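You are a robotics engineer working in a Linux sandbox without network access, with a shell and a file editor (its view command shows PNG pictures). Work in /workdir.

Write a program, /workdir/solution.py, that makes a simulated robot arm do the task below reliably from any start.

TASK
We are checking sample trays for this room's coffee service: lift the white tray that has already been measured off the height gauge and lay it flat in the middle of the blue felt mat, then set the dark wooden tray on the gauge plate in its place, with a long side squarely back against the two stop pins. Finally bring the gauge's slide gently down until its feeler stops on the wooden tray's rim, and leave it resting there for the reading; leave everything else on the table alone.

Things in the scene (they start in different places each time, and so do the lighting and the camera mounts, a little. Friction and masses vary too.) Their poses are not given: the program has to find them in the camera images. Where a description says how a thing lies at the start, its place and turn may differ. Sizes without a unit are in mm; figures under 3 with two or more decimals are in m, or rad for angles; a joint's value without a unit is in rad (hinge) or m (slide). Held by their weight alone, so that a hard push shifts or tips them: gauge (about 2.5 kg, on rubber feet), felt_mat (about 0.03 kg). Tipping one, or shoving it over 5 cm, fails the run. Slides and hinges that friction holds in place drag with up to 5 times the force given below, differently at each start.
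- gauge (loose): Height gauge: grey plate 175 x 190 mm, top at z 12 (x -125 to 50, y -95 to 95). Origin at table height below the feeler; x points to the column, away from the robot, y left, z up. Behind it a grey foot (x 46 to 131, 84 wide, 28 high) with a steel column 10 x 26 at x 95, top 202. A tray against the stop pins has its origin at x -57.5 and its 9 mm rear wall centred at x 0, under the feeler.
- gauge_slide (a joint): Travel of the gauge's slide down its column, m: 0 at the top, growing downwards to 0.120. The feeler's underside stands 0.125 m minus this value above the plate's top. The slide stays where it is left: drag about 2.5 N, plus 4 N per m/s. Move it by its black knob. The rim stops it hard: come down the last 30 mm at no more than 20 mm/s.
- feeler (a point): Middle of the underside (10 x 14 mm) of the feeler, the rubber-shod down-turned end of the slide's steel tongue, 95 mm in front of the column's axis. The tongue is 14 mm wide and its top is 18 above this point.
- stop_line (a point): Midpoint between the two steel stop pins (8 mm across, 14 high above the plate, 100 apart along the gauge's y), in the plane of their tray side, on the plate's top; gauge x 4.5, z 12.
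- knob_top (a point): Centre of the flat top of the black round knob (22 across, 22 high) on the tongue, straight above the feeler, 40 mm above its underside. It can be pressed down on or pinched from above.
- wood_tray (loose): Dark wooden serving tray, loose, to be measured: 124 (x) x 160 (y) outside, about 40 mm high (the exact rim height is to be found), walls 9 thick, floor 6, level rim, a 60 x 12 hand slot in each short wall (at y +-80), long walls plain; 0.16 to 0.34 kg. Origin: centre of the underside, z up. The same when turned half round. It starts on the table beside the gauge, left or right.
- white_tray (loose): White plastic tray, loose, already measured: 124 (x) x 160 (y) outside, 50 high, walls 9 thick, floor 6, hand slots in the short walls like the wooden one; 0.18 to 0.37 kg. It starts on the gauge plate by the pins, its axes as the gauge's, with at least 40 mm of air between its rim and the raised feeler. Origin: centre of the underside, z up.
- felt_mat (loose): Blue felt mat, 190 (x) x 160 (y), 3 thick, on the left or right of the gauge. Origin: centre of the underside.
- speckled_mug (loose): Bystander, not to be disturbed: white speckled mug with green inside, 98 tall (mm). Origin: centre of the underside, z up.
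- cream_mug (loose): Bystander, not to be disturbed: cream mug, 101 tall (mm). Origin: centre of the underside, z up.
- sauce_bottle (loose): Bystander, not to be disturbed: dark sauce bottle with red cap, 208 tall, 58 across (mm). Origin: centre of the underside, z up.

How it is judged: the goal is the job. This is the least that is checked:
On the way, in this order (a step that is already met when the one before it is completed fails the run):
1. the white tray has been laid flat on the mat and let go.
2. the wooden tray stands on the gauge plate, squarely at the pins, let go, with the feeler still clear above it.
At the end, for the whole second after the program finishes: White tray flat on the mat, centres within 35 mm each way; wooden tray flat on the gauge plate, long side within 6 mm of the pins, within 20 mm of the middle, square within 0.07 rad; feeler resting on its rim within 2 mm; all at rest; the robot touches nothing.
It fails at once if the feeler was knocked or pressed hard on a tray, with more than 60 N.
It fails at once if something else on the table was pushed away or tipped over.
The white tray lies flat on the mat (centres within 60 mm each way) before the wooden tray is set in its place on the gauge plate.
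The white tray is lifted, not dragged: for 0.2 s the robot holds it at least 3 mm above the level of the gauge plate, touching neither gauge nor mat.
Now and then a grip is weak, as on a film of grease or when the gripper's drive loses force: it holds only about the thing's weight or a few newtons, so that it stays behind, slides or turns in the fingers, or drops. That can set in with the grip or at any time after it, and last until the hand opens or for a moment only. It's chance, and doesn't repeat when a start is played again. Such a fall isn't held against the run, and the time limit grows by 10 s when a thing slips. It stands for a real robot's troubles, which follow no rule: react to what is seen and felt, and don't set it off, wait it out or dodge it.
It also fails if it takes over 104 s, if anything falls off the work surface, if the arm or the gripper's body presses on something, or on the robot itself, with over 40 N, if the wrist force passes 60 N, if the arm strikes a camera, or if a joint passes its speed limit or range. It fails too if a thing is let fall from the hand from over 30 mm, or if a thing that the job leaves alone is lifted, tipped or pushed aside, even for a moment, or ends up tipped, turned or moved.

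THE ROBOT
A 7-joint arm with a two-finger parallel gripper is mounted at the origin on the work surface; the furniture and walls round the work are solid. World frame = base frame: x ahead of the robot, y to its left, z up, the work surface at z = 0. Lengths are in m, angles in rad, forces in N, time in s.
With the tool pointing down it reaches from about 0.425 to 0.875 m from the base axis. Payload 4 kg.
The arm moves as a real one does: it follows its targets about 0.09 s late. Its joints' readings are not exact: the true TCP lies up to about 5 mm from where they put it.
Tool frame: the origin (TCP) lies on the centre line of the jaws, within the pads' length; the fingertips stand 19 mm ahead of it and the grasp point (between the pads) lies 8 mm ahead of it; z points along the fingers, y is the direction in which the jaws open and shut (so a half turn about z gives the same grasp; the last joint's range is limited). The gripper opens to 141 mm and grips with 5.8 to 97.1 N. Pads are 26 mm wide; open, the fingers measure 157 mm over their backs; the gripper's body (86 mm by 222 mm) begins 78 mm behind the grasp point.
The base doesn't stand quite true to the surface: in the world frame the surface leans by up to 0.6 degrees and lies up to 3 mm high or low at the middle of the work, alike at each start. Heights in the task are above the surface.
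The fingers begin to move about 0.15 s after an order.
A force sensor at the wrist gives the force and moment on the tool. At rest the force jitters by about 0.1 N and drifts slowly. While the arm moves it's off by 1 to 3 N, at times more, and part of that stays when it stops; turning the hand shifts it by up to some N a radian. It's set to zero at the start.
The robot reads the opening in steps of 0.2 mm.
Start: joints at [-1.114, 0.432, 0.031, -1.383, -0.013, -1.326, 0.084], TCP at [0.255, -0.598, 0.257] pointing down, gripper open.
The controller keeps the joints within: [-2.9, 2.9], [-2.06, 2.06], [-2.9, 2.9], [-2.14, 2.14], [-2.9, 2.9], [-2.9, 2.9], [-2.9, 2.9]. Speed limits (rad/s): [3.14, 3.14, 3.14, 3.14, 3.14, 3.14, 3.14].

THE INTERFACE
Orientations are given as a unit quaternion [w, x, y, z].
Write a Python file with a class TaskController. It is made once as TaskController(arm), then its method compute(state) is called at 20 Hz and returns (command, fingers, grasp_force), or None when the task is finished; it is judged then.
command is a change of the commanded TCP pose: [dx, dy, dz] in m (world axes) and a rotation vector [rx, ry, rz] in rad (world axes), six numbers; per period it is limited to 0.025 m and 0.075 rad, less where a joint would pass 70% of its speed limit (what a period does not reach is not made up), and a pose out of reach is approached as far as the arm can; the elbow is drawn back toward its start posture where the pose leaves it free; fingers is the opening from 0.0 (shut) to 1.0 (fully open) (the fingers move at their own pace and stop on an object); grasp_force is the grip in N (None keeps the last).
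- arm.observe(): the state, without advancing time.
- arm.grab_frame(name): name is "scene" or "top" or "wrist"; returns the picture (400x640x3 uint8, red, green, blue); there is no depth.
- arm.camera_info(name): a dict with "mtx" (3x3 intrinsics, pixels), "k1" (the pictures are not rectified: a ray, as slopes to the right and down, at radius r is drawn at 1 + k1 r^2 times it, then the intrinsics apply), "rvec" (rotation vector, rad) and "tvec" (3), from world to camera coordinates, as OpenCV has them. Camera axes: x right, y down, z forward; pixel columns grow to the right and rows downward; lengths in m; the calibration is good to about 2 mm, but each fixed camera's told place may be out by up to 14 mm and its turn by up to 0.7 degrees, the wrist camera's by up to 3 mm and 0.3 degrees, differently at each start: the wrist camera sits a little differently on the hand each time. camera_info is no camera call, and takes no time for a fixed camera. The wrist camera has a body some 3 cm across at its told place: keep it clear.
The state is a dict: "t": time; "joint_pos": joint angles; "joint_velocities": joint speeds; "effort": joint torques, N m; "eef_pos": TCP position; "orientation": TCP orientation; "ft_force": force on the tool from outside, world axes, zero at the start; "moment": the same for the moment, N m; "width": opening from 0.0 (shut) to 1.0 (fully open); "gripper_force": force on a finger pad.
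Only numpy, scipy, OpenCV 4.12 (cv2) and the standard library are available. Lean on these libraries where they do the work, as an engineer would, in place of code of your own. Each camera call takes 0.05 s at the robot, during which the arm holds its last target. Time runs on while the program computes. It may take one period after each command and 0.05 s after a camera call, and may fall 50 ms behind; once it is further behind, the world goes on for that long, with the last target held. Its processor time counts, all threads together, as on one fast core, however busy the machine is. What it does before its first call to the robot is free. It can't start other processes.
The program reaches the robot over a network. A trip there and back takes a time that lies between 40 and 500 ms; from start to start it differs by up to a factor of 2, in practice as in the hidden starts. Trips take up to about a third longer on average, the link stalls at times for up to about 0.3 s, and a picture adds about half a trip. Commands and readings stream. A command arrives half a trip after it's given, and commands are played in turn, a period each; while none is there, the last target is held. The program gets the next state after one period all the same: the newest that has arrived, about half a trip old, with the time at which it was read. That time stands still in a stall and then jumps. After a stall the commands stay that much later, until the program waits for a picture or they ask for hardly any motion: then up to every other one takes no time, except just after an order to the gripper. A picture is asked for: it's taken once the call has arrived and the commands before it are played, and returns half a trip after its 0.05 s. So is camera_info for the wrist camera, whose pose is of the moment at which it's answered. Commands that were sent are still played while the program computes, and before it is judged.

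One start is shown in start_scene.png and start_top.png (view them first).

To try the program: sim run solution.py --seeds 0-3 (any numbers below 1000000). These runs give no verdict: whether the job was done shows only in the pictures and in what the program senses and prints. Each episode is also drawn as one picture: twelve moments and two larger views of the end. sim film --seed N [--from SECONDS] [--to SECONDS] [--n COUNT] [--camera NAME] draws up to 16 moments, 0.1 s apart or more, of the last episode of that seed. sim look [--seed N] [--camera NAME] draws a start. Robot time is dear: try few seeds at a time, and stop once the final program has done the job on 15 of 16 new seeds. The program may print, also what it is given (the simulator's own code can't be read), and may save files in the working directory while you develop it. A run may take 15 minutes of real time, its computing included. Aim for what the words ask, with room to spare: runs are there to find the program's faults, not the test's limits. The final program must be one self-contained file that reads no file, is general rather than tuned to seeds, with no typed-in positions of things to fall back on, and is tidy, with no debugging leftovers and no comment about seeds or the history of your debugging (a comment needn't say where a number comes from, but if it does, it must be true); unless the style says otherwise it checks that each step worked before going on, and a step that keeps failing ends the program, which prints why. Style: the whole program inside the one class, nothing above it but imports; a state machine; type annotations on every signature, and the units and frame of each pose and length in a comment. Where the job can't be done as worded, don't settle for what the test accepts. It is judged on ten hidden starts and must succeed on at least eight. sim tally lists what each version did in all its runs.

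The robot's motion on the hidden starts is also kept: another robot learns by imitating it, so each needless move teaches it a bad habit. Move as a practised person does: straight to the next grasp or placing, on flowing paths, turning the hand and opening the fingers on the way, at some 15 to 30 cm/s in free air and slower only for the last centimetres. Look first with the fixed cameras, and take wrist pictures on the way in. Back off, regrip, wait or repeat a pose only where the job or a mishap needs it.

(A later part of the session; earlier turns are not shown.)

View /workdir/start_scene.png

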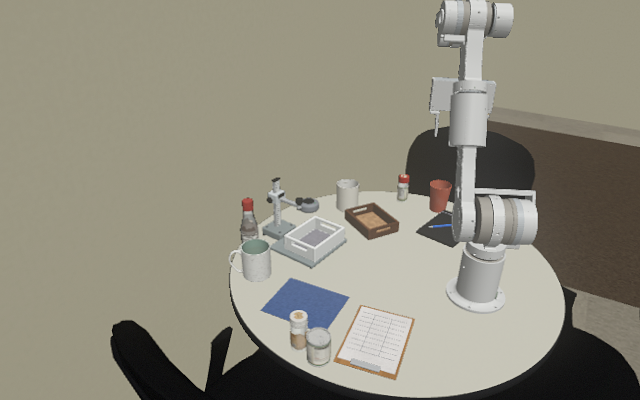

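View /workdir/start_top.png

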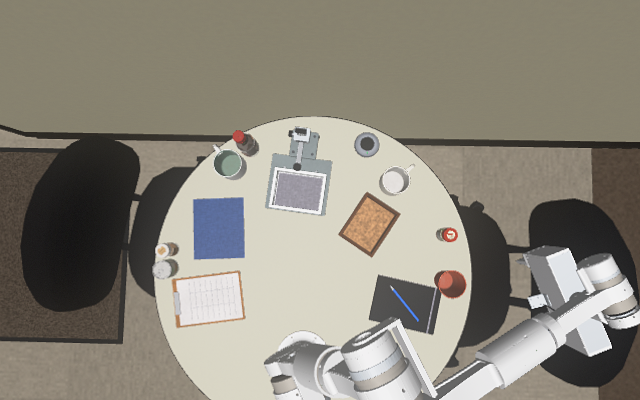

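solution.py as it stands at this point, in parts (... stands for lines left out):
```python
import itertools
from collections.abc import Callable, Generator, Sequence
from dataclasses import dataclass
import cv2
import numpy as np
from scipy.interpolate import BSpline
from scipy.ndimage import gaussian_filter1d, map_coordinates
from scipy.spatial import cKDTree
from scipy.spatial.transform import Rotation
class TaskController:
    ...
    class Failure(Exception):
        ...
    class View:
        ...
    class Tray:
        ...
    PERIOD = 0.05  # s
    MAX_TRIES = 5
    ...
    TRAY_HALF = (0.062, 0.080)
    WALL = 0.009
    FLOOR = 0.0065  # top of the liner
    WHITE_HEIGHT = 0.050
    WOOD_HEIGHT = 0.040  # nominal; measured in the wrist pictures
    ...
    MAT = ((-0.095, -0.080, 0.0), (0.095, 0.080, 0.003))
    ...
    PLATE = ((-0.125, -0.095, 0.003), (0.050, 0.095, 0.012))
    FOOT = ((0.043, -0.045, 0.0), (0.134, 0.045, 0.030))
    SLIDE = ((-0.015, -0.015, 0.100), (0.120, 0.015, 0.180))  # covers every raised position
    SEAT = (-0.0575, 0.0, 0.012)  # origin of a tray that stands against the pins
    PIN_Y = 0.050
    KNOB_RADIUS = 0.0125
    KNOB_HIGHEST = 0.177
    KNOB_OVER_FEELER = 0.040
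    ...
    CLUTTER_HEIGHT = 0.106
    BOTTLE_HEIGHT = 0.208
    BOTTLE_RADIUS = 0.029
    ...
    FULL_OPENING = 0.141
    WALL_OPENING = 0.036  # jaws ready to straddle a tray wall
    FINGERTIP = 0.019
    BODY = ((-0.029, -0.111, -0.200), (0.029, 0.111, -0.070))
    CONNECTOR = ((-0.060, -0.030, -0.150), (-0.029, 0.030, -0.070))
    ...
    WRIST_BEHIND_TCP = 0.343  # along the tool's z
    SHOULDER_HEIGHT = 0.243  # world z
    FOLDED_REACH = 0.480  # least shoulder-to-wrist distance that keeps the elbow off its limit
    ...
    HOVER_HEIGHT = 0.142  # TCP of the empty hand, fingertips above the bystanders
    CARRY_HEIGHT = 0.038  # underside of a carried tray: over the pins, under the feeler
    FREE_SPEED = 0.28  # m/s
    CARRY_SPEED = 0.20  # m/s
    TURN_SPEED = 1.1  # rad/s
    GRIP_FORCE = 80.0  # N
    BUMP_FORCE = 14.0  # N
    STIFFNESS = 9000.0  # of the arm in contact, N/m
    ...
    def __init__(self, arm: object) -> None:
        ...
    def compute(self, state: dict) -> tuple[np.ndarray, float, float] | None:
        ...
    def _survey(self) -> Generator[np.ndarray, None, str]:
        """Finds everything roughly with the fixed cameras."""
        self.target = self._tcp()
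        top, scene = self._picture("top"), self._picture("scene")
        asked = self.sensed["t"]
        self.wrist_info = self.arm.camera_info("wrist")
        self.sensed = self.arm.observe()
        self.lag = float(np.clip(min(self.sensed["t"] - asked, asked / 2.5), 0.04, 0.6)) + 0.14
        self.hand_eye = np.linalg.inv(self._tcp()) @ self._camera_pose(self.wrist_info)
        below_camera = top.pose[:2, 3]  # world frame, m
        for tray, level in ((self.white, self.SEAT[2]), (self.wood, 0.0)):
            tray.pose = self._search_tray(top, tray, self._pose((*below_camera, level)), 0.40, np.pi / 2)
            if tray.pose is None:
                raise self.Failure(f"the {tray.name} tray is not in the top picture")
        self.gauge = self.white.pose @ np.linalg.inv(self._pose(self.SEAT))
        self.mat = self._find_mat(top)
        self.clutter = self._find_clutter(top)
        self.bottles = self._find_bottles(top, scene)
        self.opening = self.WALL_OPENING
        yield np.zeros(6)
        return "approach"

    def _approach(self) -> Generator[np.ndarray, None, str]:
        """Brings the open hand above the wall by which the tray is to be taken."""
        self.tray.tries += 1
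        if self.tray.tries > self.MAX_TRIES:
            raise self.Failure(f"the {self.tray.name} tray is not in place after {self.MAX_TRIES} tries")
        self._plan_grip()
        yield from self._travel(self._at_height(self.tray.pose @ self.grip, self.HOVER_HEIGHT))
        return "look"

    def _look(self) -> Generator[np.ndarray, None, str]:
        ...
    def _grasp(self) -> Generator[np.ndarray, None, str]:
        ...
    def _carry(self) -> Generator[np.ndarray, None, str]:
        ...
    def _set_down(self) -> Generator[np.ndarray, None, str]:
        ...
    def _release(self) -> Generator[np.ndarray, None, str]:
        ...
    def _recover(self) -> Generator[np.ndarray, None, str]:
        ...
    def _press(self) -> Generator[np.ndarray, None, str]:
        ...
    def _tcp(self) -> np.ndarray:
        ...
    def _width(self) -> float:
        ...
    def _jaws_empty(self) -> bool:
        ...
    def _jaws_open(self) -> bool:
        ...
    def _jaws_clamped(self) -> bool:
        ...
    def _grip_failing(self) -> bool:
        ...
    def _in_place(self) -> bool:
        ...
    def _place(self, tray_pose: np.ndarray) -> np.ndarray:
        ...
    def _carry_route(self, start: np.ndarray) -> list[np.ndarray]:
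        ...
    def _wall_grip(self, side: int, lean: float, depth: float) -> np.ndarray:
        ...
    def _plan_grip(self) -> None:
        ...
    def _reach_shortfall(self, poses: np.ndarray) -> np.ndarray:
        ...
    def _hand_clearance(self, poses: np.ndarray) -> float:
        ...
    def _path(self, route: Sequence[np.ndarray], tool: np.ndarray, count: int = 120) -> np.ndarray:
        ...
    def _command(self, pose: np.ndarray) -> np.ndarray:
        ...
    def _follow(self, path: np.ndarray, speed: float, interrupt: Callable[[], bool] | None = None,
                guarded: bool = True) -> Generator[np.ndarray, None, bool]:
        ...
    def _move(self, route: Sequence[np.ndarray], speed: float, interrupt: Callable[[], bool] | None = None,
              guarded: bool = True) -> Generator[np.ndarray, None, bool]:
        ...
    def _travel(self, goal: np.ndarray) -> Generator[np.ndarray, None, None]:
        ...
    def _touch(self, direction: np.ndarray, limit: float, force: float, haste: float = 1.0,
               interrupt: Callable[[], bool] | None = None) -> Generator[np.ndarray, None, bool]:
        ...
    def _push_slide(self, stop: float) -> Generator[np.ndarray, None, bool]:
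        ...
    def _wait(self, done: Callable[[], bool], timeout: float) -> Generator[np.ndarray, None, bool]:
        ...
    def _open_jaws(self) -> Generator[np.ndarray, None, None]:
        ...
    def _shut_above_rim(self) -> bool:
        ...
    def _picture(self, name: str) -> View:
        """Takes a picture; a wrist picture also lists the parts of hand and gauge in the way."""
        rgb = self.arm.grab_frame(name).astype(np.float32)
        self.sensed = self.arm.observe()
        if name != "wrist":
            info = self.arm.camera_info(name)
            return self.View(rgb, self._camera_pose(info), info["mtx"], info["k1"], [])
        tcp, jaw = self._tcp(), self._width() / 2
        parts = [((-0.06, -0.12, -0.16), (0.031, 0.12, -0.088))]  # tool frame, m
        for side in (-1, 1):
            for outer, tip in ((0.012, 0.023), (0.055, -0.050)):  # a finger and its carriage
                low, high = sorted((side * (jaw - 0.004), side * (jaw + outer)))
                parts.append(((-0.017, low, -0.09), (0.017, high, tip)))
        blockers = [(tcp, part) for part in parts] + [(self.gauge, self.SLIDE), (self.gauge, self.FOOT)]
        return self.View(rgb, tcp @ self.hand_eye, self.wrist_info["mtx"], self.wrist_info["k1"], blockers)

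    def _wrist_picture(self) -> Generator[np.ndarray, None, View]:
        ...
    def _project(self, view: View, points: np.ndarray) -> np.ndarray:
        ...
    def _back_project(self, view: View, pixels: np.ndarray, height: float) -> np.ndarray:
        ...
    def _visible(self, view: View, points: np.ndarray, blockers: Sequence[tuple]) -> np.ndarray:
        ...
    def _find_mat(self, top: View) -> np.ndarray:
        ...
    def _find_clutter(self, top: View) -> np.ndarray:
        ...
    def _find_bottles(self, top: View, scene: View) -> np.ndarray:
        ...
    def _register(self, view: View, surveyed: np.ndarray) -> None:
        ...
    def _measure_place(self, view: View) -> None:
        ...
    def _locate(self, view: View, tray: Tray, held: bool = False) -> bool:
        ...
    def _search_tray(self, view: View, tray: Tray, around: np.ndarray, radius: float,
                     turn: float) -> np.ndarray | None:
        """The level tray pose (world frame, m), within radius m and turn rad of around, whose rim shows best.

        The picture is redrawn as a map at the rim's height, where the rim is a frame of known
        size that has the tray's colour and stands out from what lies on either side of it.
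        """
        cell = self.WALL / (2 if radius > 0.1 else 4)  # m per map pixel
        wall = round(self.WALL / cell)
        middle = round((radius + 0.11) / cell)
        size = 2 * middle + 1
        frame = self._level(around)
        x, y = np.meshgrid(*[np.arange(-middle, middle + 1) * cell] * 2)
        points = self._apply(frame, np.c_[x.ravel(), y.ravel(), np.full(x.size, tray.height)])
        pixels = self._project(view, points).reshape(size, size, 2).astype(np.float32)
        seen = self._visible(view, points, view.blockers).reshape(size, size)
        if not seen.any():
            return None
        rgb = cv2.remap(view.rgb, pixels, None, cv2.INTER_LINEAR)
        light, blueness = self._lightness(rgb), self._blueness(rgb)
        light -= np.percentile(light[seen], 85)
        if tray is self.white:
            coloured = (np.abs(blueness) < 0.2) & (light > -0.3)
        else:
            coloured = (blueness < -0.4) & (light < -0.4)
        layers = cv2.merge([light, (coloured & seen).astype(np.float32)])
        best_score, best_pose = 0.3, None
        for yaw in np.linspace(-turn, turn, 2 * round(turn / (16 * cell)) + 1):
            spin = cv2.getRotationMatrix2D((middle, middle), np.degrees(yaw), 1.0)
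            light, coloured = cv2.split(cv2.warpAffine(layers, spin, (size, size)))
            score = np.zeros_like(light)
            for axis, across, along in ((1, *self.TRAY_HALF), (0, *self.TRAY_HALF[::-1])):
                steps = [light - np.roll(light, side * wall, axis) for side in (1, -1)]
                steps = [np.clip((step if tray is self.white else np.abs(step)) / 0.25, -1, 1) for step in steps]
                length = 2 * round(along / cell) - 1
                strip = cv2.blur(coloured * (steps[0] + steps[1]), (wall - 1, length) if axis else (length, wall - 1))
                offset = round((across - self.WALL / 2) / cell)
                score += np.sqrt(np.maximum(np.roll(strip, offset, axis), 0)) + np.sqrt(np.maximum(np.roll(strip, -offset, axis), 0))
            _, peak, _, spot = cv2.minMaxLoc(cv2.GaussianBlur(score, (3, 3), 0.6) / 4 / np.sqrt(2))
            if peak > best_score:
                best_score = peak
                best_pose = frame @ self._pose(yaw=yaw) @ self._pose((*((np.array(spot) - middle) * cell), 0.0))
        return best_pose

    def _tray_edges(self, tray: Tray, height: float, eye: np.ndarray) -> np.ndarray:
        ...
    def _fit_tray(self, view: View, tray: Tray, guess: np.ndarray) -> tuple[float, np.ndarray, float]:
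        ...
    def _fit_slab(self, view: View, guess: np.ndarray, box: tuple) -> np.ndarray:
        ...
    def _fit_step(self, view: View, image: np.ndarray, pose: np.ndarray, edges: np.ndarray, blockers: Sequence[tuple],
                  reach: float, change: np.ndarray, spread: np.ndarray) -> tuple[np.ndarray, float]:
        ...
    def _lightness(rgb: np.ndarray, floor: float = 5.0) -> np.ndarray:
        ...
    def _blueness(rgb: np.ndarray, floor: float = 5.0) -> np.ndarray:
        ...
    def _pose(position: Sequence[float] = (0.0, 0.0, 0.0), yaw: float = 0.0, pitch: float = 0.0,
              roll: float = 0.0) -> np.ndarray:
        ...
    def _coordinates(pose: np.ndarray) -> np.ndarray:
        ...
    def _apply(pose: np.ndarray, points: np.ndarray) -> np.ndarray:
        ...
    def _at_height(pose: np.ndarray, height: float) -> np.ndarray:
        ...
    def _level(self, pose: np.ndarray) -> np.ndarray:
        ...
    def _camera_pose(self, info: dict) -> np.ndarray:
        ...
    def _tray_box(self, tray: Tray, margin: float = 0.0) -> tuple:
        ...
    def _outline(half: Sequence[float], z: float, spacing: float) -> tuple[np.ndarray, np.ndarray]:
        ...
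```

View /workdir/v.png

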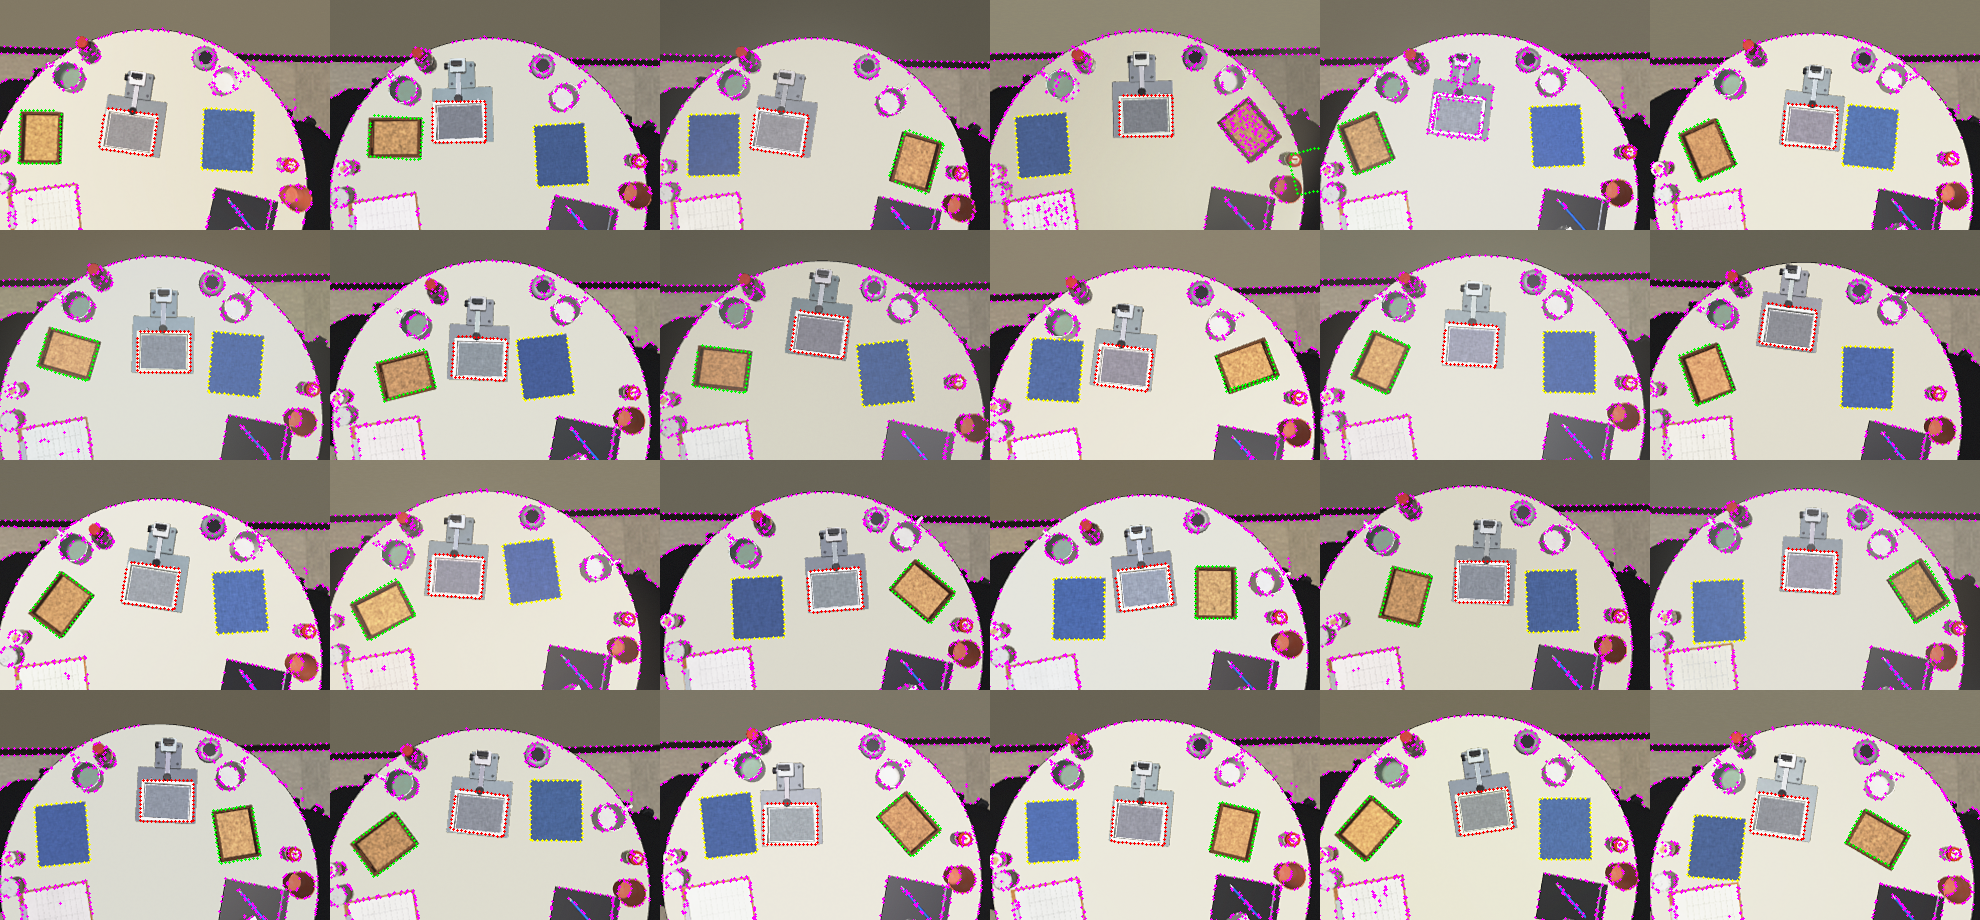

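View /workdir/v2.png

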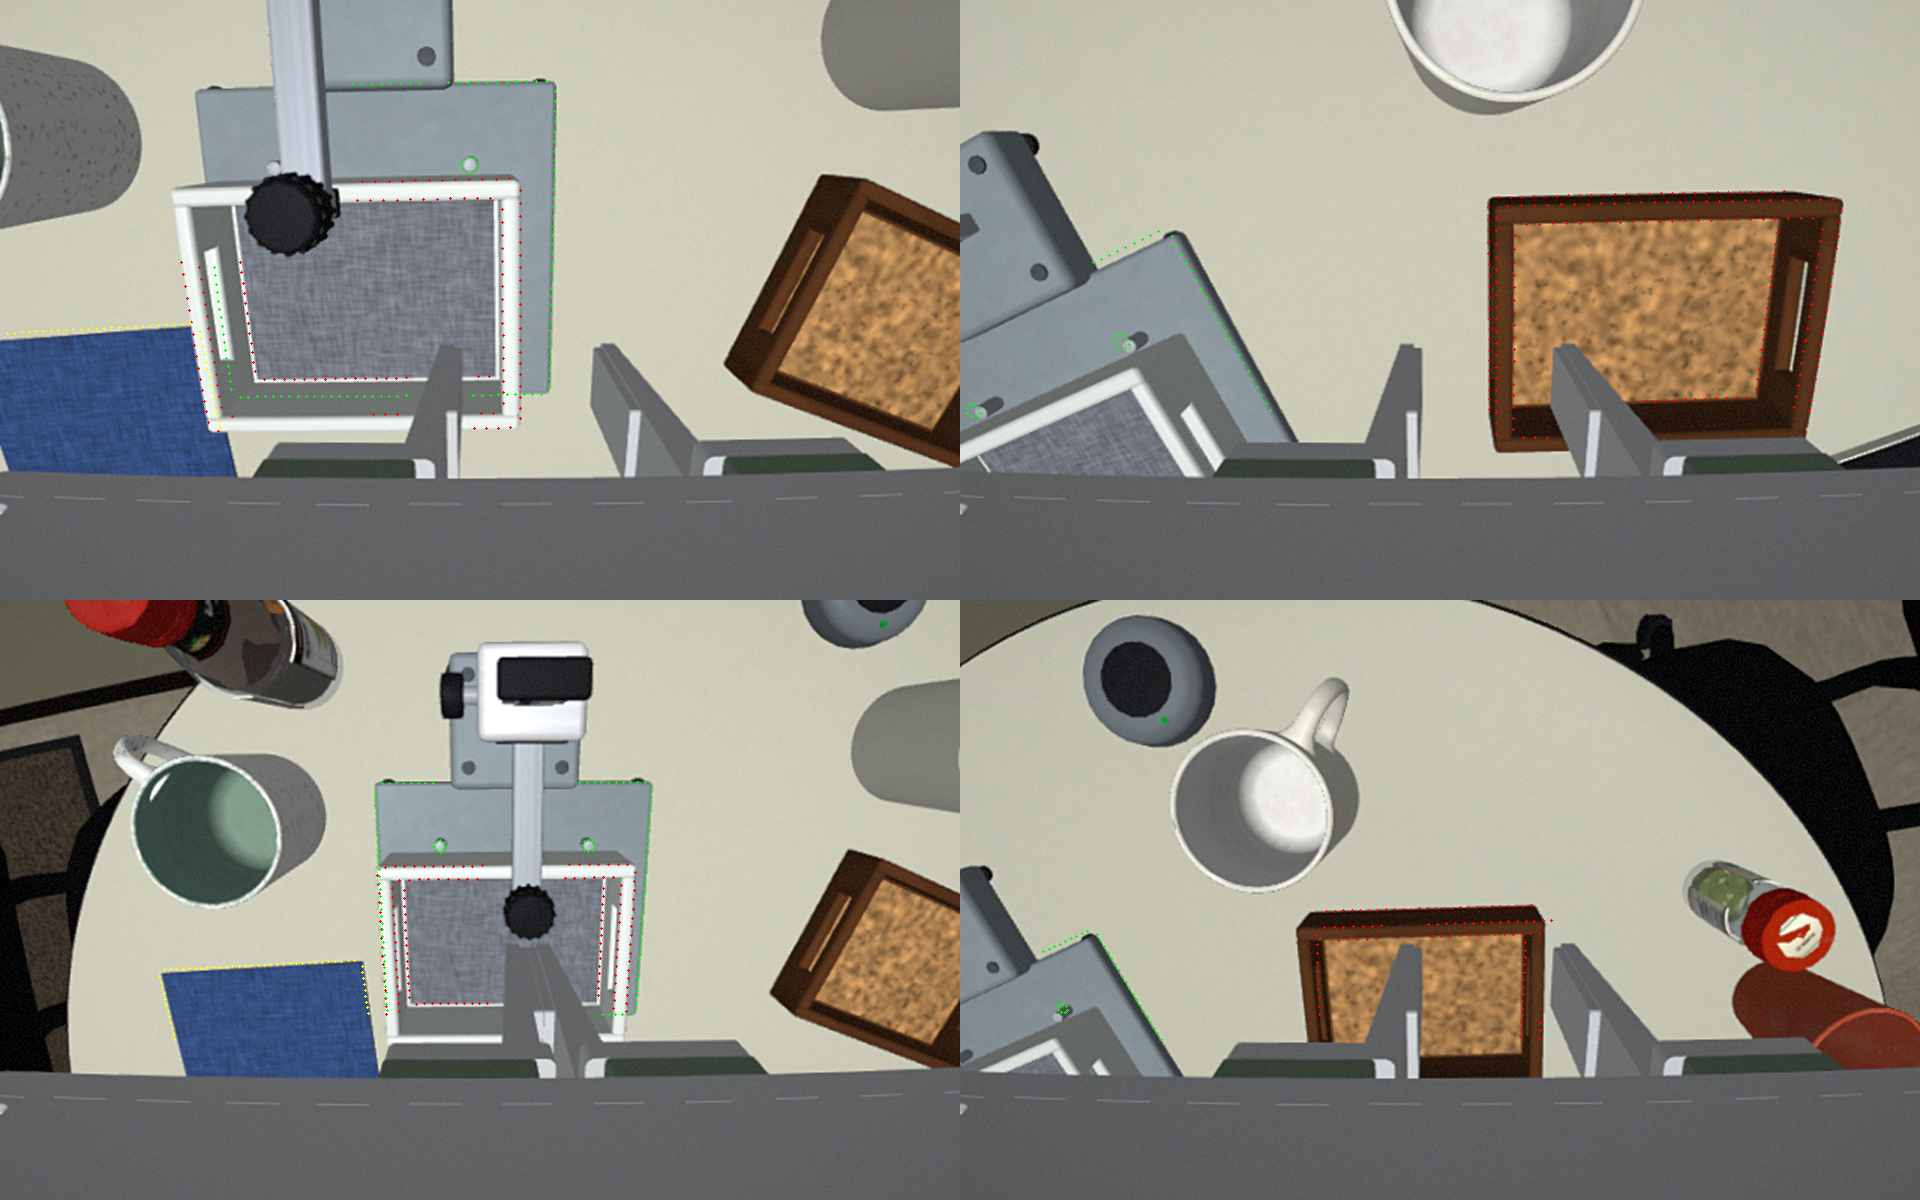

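```bash
cd /workdir; cat > ed.py <<'E'
def rep(*pairs):
    s=open('solution.py').read()
    for a,b in zip(pairs[::2],pairs[1::2]):
        assert s.count(a)==1,(s.count(a),a)
        s=s.replace(a,b)
    open('solution.py','w').write(s)
E
python3 - <<'E'
from ed import rep
rep('''(light > -0.3)
''','''(light > -0.3)
            lined = (np.abs(blueness - 0.1) < 0.2) & (light > -0.8) & (light < -0.08)
''','''(light < -0.4)
        layers = cv2.merge([light, (coloured & seen).astype(np.float32)])
''','''(light < -0.4)
            lined = (blueness < -0.4) & (light > -0.8)
        patch = (round(0.09 / cell),) * 2
        liner = cv2.blur(np.float32(lined & seen), patch) / np.maximum(cv2.blur(np.float32(seen), patch), 0.2)
        layers = cv2.merge([light, np.float32(coloured & seen), np.minimum(liner / 0.7, 1.0)])
''','light, coloured = cv2.split','light, coloured, liner = cv2.split',
'cv2.GaussianBlur(score, (3','cv2.GaussianBlur(score * liner, (3',
"size that has the tray's colour and stands out from what lies on either side of it.","size that has the tray's colour, stands out on both sides, and encloses the liner.",
'0.12, -0.088','0.12, -0.095','(0.055, -0.050)','(0.055, -0.058)','(-0.017, low, -0.09), (0.017,','(-0.016, low, -0.09), (0.016,',
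'''        yield from self._travel(self._at_height(self.tray.pose @ self.grip, self.HOVER_HEIGHT))
''','''        whole_view = self._pose((-0.015, 0.0, 0.0))  # keeps the hand from hiding a wall: tray frame, m
        yield from self._travel(self._at_height(self.tray.pose @ whole_view @ self.grip, self.HOVER_HEIGHT))
''',
'''        for tray, level in ((self.white, self.SEAT[2]), (self.wood, 0.0)):''','''        for tray, level, turn in ((self.white, self.SEAT[2], np.pi / 4), (self.wood, 0.0, np.pi / 2)):''','0.40, np.pi / 2)','0.45, turn)')
E
cat > wrap.txt <<'E'

import pickle, copy, os
Base = TaskController
class TaskController(Base):
    def __init__(s, arm):
        super().__init__(arm); s.log=[]; s.pics=[]; s.last=None; s.id=os.urandom(3).hex(); s.fixed={}
        np.set_printoptions(precision=4,suppress=True,linewidth=200); print('ID',s.id)
    def _picture(s,n):
        v=super()._picture(n)
        if n!='wrist': s.fixed[n]=(v.rgb.astype('u1'),v.pose,v.mtx,v.k1,[])
        return v
    def _locate(s,v,t,held=False):
        pre=(t.pose.copy(),t.height,t.lost)
        ok=super()._locate(v,t,held)
        s.pics.append(dict(v=(v.rgb.astype('u1'),v.pose,v.mtx,v.k1,v.blockers),pre=pre,name=t.name,pose=t.pose,h=t.height,ok=ok,held=held,state=s.state,t=s.sensed['t'],gauge=s.gauge,mat=s.mat,tcp=s._tcp()))
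        print('  loc',s.state,ok,'share',np.round(s.sh,2),'d',s._coordinates(np.linalg.inv(pre[0])@t.pose),round(t.height,4),'lagerr',(s._tcp()-s.target)[:3,3]); s.sh=[]
        return ok
    sh=[]
    def _fit_tray(s,*a):
        f=super()._fit_tray(*a); s.sh=s.sh+[f[0]]; return f
    def _register(s,*a):
        super()._register(*a); s.pics[-1].update(gauge=s.gauge,mat=s.mat); print('  gauge',s._coordinates(s.gauge)[:4],'bottles',s.bottles,'lag',round(s.lag,2))
    def _measure_place(s,v):
        g=s._place(s.tray.pose)
        super()._measure_place(v); s.pics[-1].update(gauge=s.gauge,mat=s.mat)
        print('  place moved',s._coordinates(np.linalg.inv(g)@s._place(s.tray.pose))[:4],'ERR' if s.state=='release' else 'rel',s._coordinates(np.linalg.inv(s._place(s.tray.pose))@s.tray.pose))
    def compute(s,st):
        r=super().compute(st)
        s.log.append((s.state,st,s.target.copy(),s.opening))
        if s.state!=s.last:
            s.last=s.state
            if s.state=='grasp': print(round(st['t'],1),'grasp',s.grip[:3,3],'lean',round(-s.grip[0,2],2),'tray',s._coordinates(s.tray.pose))
        if r is None: pickle.dump((s.log,s.pics,s.fixed),open('/workdir/data/r_%s.pk'%s.id,'wb'))
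        return r
E
cat > go.sh <<'E'
cat solution.py wrap.txt > dbg.py; sim run dbg.py --seeds $1 > out.txt
awk '/^seed [0-9]+:/{s=$2; sub(":","",s)} /^ *ID /{system("mv data/r_"$2".pk data/s"s".pk")}' out.txt; cat out.txt >> all.txt
E
OPENBLAS_NUM_THREADS=1 python3 off.py | egrep '^(19|20|True|False|0\.|1\.)'; sh go.sh 0-2; cat out.txt
```

```text
20 0.11 0.01 [0.4989 0.0006 0.012  0.    ] [ 0.4553 -0.321   0.     -0.8568] 0
19 0.11 0.01 [ 0.5     0.0537  0.012  -0.0714] [ 0.4183  0.3368  0.     -1.2138] 1
True 0.02607605099999999
1.0 [ 0.4606  0.0779  0.0147 -0.1254 -0.0123 -0.0151] 0.05000000255783603
True 0.02914487500000007
0.9674418604651163 [ 0.3881 -0.2196  0.0006 -0.5196  0.0052 -0.009 ] 0.04051738409116862
True 0.024508066999999745
0.8598726114649682 [ 0.4586  0.0747  0.0126 -0.1367 -0.0014  0.0014] 0.050000004111270896
True 0.04064666299999997
0.9933774834437086 [ 0.3872 -0.2178  0.0027 -0.5152  0.0168  0.0041] 0.04072604500343433
seed 0: ran (31.07 s, 0.31 s of it while the program computed)
  peaks (forces smoothed over 0.04 s; joint_speed as a share of its limit): {'wrist_N': 16.6, 'joint_speed': 0.19}
  printed:
    ID f889b4
      loc look True share [1.] d [-0.0077 -0.0081  0.0003  0.0031  0.      0.    ] 0.05 lagerr [ 0.     -0.0017  0.0006]
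      gauge [ 0.5164  0.058   0.0003 -0.1442] bottles [[0.6671 0.1791 0.1983]] lag 0.33
    4.4 grasp [0.     0.0755 0.049 ] lean -0.0 tray [ 0.4602  0.0736  0.0123 -0.1397  0.      0.    ]
      loc set_down True share [0.41 1.  ] d [0.0006 0.0009 0.0008 0.0001 0.0027 0.0263] 0.05 lagerr [0.     0.001  0.0011]
      place moved [-0.001  -0.0014 -0.0019  0.0153] rel [ 0.0016  0.0033  0.0385 -0.0144  0.0029  0.0259]
      loc release True share [1.] d [ 0.0003  0.     -0.0011  0.0014 -0.0012  0.0022] 0.05 lagerr [-0.0006  0.0007  0.    ]
      place moved [-0.      0.001   0.      0.0021] ERR [ 0.0001 -0.0008  0.002   0.0009  0.      0.    ]
      loc look True share [0.98] d [-0.0027  0.0023  0.0018 -0.0152  0.      0.    ] 0.0404 lagerr [-0.0006  0.001   0.0005]
    13.5 grasp [-0.0178  0.0755  0.0391] lean 0.18 tray [ 0.3894 -0.218   0.0021 -0.515   0.      0.    ]
      loc set_down True share [1.] d [ 0.0013 -0.0004  0.0005  0.0006  0.0056  0.0068] 0.0402 lagerr [-0.0008  0.0012  0.0001]
      place moved [ 0.0007  0.0029 -0.      0.0042] rel [-0.0084 -0.0023  0.0264 -0.0016  0.0084  0.005 ]
      loc release True share [0.97] d [-0.0023  0.0007  0.0002 -0.0001 -0.0046  0.0012] 0.0402 lagerr [ 0.0011 -0.0004 -0.0002]
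      place moved [0.     0.0006 0.     0.0031] ERR [-0.0025  0.002   0.0005 -0.0014  0.      0.    ]
    The feeler rests on the rim, seen to be 40.2 mm high.
seed 1: ran (43.07 s, 0.34 s of it while the program computed)
  peaks (forces smoothed over 0.04 s; joint_speed as a share of its limit): {'wrist_N': 21.21, 'joint_speed': 0.3}
  printed:
    ID f8ed6a
      loc look True share [0.97] d [-0.0004 -0.0202 -0.0018 -0.0114  0.      0.    ] 0.05 lagerr [-0.0022 -0.001  -0.0001]
      gauge [ 0.5003 -0.0407 -0.0018  0.1387] bottles [[0.6402 0.1553 0.1962]] lag 0.47
    4.0 grasp [ 0.     -0.0755  0.049 ] lean -0.0 tray [ 0.4421 -0.0503  0.0102  0.1314  0.      0.    ]
      loc set_down True share [1.] d [ 0.0049  0.0021  0.0034  0.0027  0.0044 -0.0173] 0.05 lagerr [-0.0006  0.0008  0.0004]
      place moved [0.0021 0.0024 0.002  0.0153] rel [ 0.002   0.0004  0.0384 -0.012   0.0063 -0.0192]
      loc release True share [1.] d [-0.0005  0.0002 -0.001   0.0003 -0.0026  0.0015] 0.05 lagerr [-0.0004  0.0011 -0.0003]
      place moved [-0.0001  0.0004  0.0011 -0.0001] ERR [-0.001   0.0006  0.0022  0.0015  0.      0.    ]
      loc look True share [0.97] d [ 0.0062 -0.0045 -0.0003 -0.0052  0.      0.    ] 0.0408 lagerr [-0.0004  0.0005  0.0003]
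    14.8 grasp [-0.0105  0.0755  0.0467] lean 0.12 tray [ 0.4036  0.3016 -0.0021  0.8516  0.      0.    ]
      loc set_down True share [1.] d [ 0.0001  0.0029 -0.0004  0.0005  0.0118  0.0153] 0.0407 lagerr [-0.0006  0.0007  0.0002]
      place moved [0.     0.0016 0.     0.0041] rel [-0.0084  0.0022  0.0277 -0.0029  0.0139  0.0141]
      loc release True share [0.97] d [-0.0006 -0.0001  0.0004 -0.0015 -0.0032  0.0015] 0.0408 lagerr [0.0005 0.0009 0.0001]
      place moved [ 0.0044 -0.0004  0.     -0.0014] ERR [-0.0047  0.0012  0.0034  0.0011  0.      0.    ]
    The wooden tray is not quite in its place: taking it again.
      loc look True share [0.99] d [ 0.     -0.0006 -0.0005 -0.0031  0.      0.    ] 0.0408 lagerr [-0.0007  0.0014  0.0004]
    24.9 grasp [-0.0105  0.0755  0.0396] lean 0.12 tray [ 0.4429 -0.0469  0.0131  0.1395  0.      0.    ]
      loc set_down True share [1.] d [ 0.0005  0.0027 -0.0012  0.0009  0.0105  0.0103] 0.0406 lagerr [-0.0007  0.0004  0.0006]
      place moved [-0.0001 -0.0023  0.     -0.0056] rel [-0.0081  0.0054  0.0274  0.0065  0.0119  0.0087]
      loc release True share [0.98] d [-0.0004 -0.0002  0.0002 -0.0006 -0.0032  0.0017] 0.0407 lagerr [0.0005 0.0009 0.0001]
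      place moved [0.0001 0.0022 0.     0.0047] ERR [-0.0003 -0.0017  0.0033 -0.0056  0.      0.    ]
    The feeler rests on the rim, seen to be 40.7 mm high.
seed 2: ran (37.77 s, 0.42 s of it while the program computed)
  peaks (forces smoothed over 0.04 s; joint_speed as a share of its limit): {'wrist_N': 32.05, 'joint_speed': 0.34}
  printed:
    ID 3b3a06
      loc look True share [0.93] d [-0.0158 -0.0135 -0.001   0.0132  0.      0.    ] 0.05 lagerr [-0.0014  0.0001  0.0003]
      gauge [ 0.4748 -0.0032 -0.001  -0.1186] bottles [[0.6512 0.1756 0.197 ]] lag 0.31
    3.6 grasp [-0.0178 -0.0755  0.0487] lean 0.18 tray [ 0.4195  0.0073  0.011  -0.1296  0.      0.    ]
      loc set_down True share [0.64 0.98] d [ 0.002  -0.0003  0.0027  0.0036 -0.0032 -0.0282] 0.05 lagerr [-0.0006  0.0008  0.0003]
      place moved [ 0.0033  0.0003 -0.0027  0.0046] rel [-0.0021  0.0001  0.0414 -0.0002 -0.0009 -0.03  ]
      loc release True share [0.58 0.96] d [ 0.0006  0.0002 -0.0014 -0.0029 -0.0024  0.0025] 0.05 lagerr [-0.0009  0.0006 -0.0001]
      place moved [-0.0003  0.0019  0.0002  0.0029] ERR [ 0.0013 -0.0028  0.0028 -0.0074  0.      0.    ]
      loc look True share [0.99] d [ 0.003  -0.0025  0.0025  0.0241  0.      0.    ] 0.0409 lagerr [-0.0016  0.0021  0.0005]
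    12.9 grasp [-0.0178 -0.0755  0.0466] lean 0.18 tray [ 0.3829 -0.2863  0.0015  1.3093  0.      0.    ]
      loc set_down True share [0.92] d [-0.0026 -0.0006 -0.009  -0.0041  0.1753  0.0202] 0.0453 lagerr [-0.0004  0.0006  0.0002]
    The grip on the wooden tray failed: taking it again.
      loc look True share [1.] d [-0.0015 -0.0021  0.0062 -0.004   0.      0.    ] 0.041 lagerr [ 0.0001 -0.0003  0.0012]
    22.3 grasp [-0.0263 -0.0755  0.0394] lean 0.25 tray [ 0.4076  0.0032  0.0112 -0.1226  0.      0.    ]
      loc set_down True share [1.] d [ 0.0014 -0.0002  0.0013 -0.0025  0.0134 -0.0012] 0.0404 lagerr [-0.0007  0.0004  0.0009]
      place moved [-0.  0.  0. -0.] rel [-0.0074  0.0002  0.029  -0.0022  0.0142 -0.0027]
      loc release True share [1.] d [ 0.0001  0.0001 -0.0004 -0.0032 -0.0037  0.0012] 0.0406 lagerr [0.0003 0.0008 0.    ]
      place moved [ 0.      0.0018 -0.     -0.0001] ERR [-0.     -0.0009  0.0016 -0.0014  0.      0.    ]
    The feeler rests on the rim, seen to be 40.6 mm high.
seed 0 drawn, picture: /workdir/pics/film_6_0.png
seed 1 drawn, picture: /workdir/pics/film_6_1.png
seed 2 drawn, picture: /workdir/pics/film_6_2.png
3 run
```

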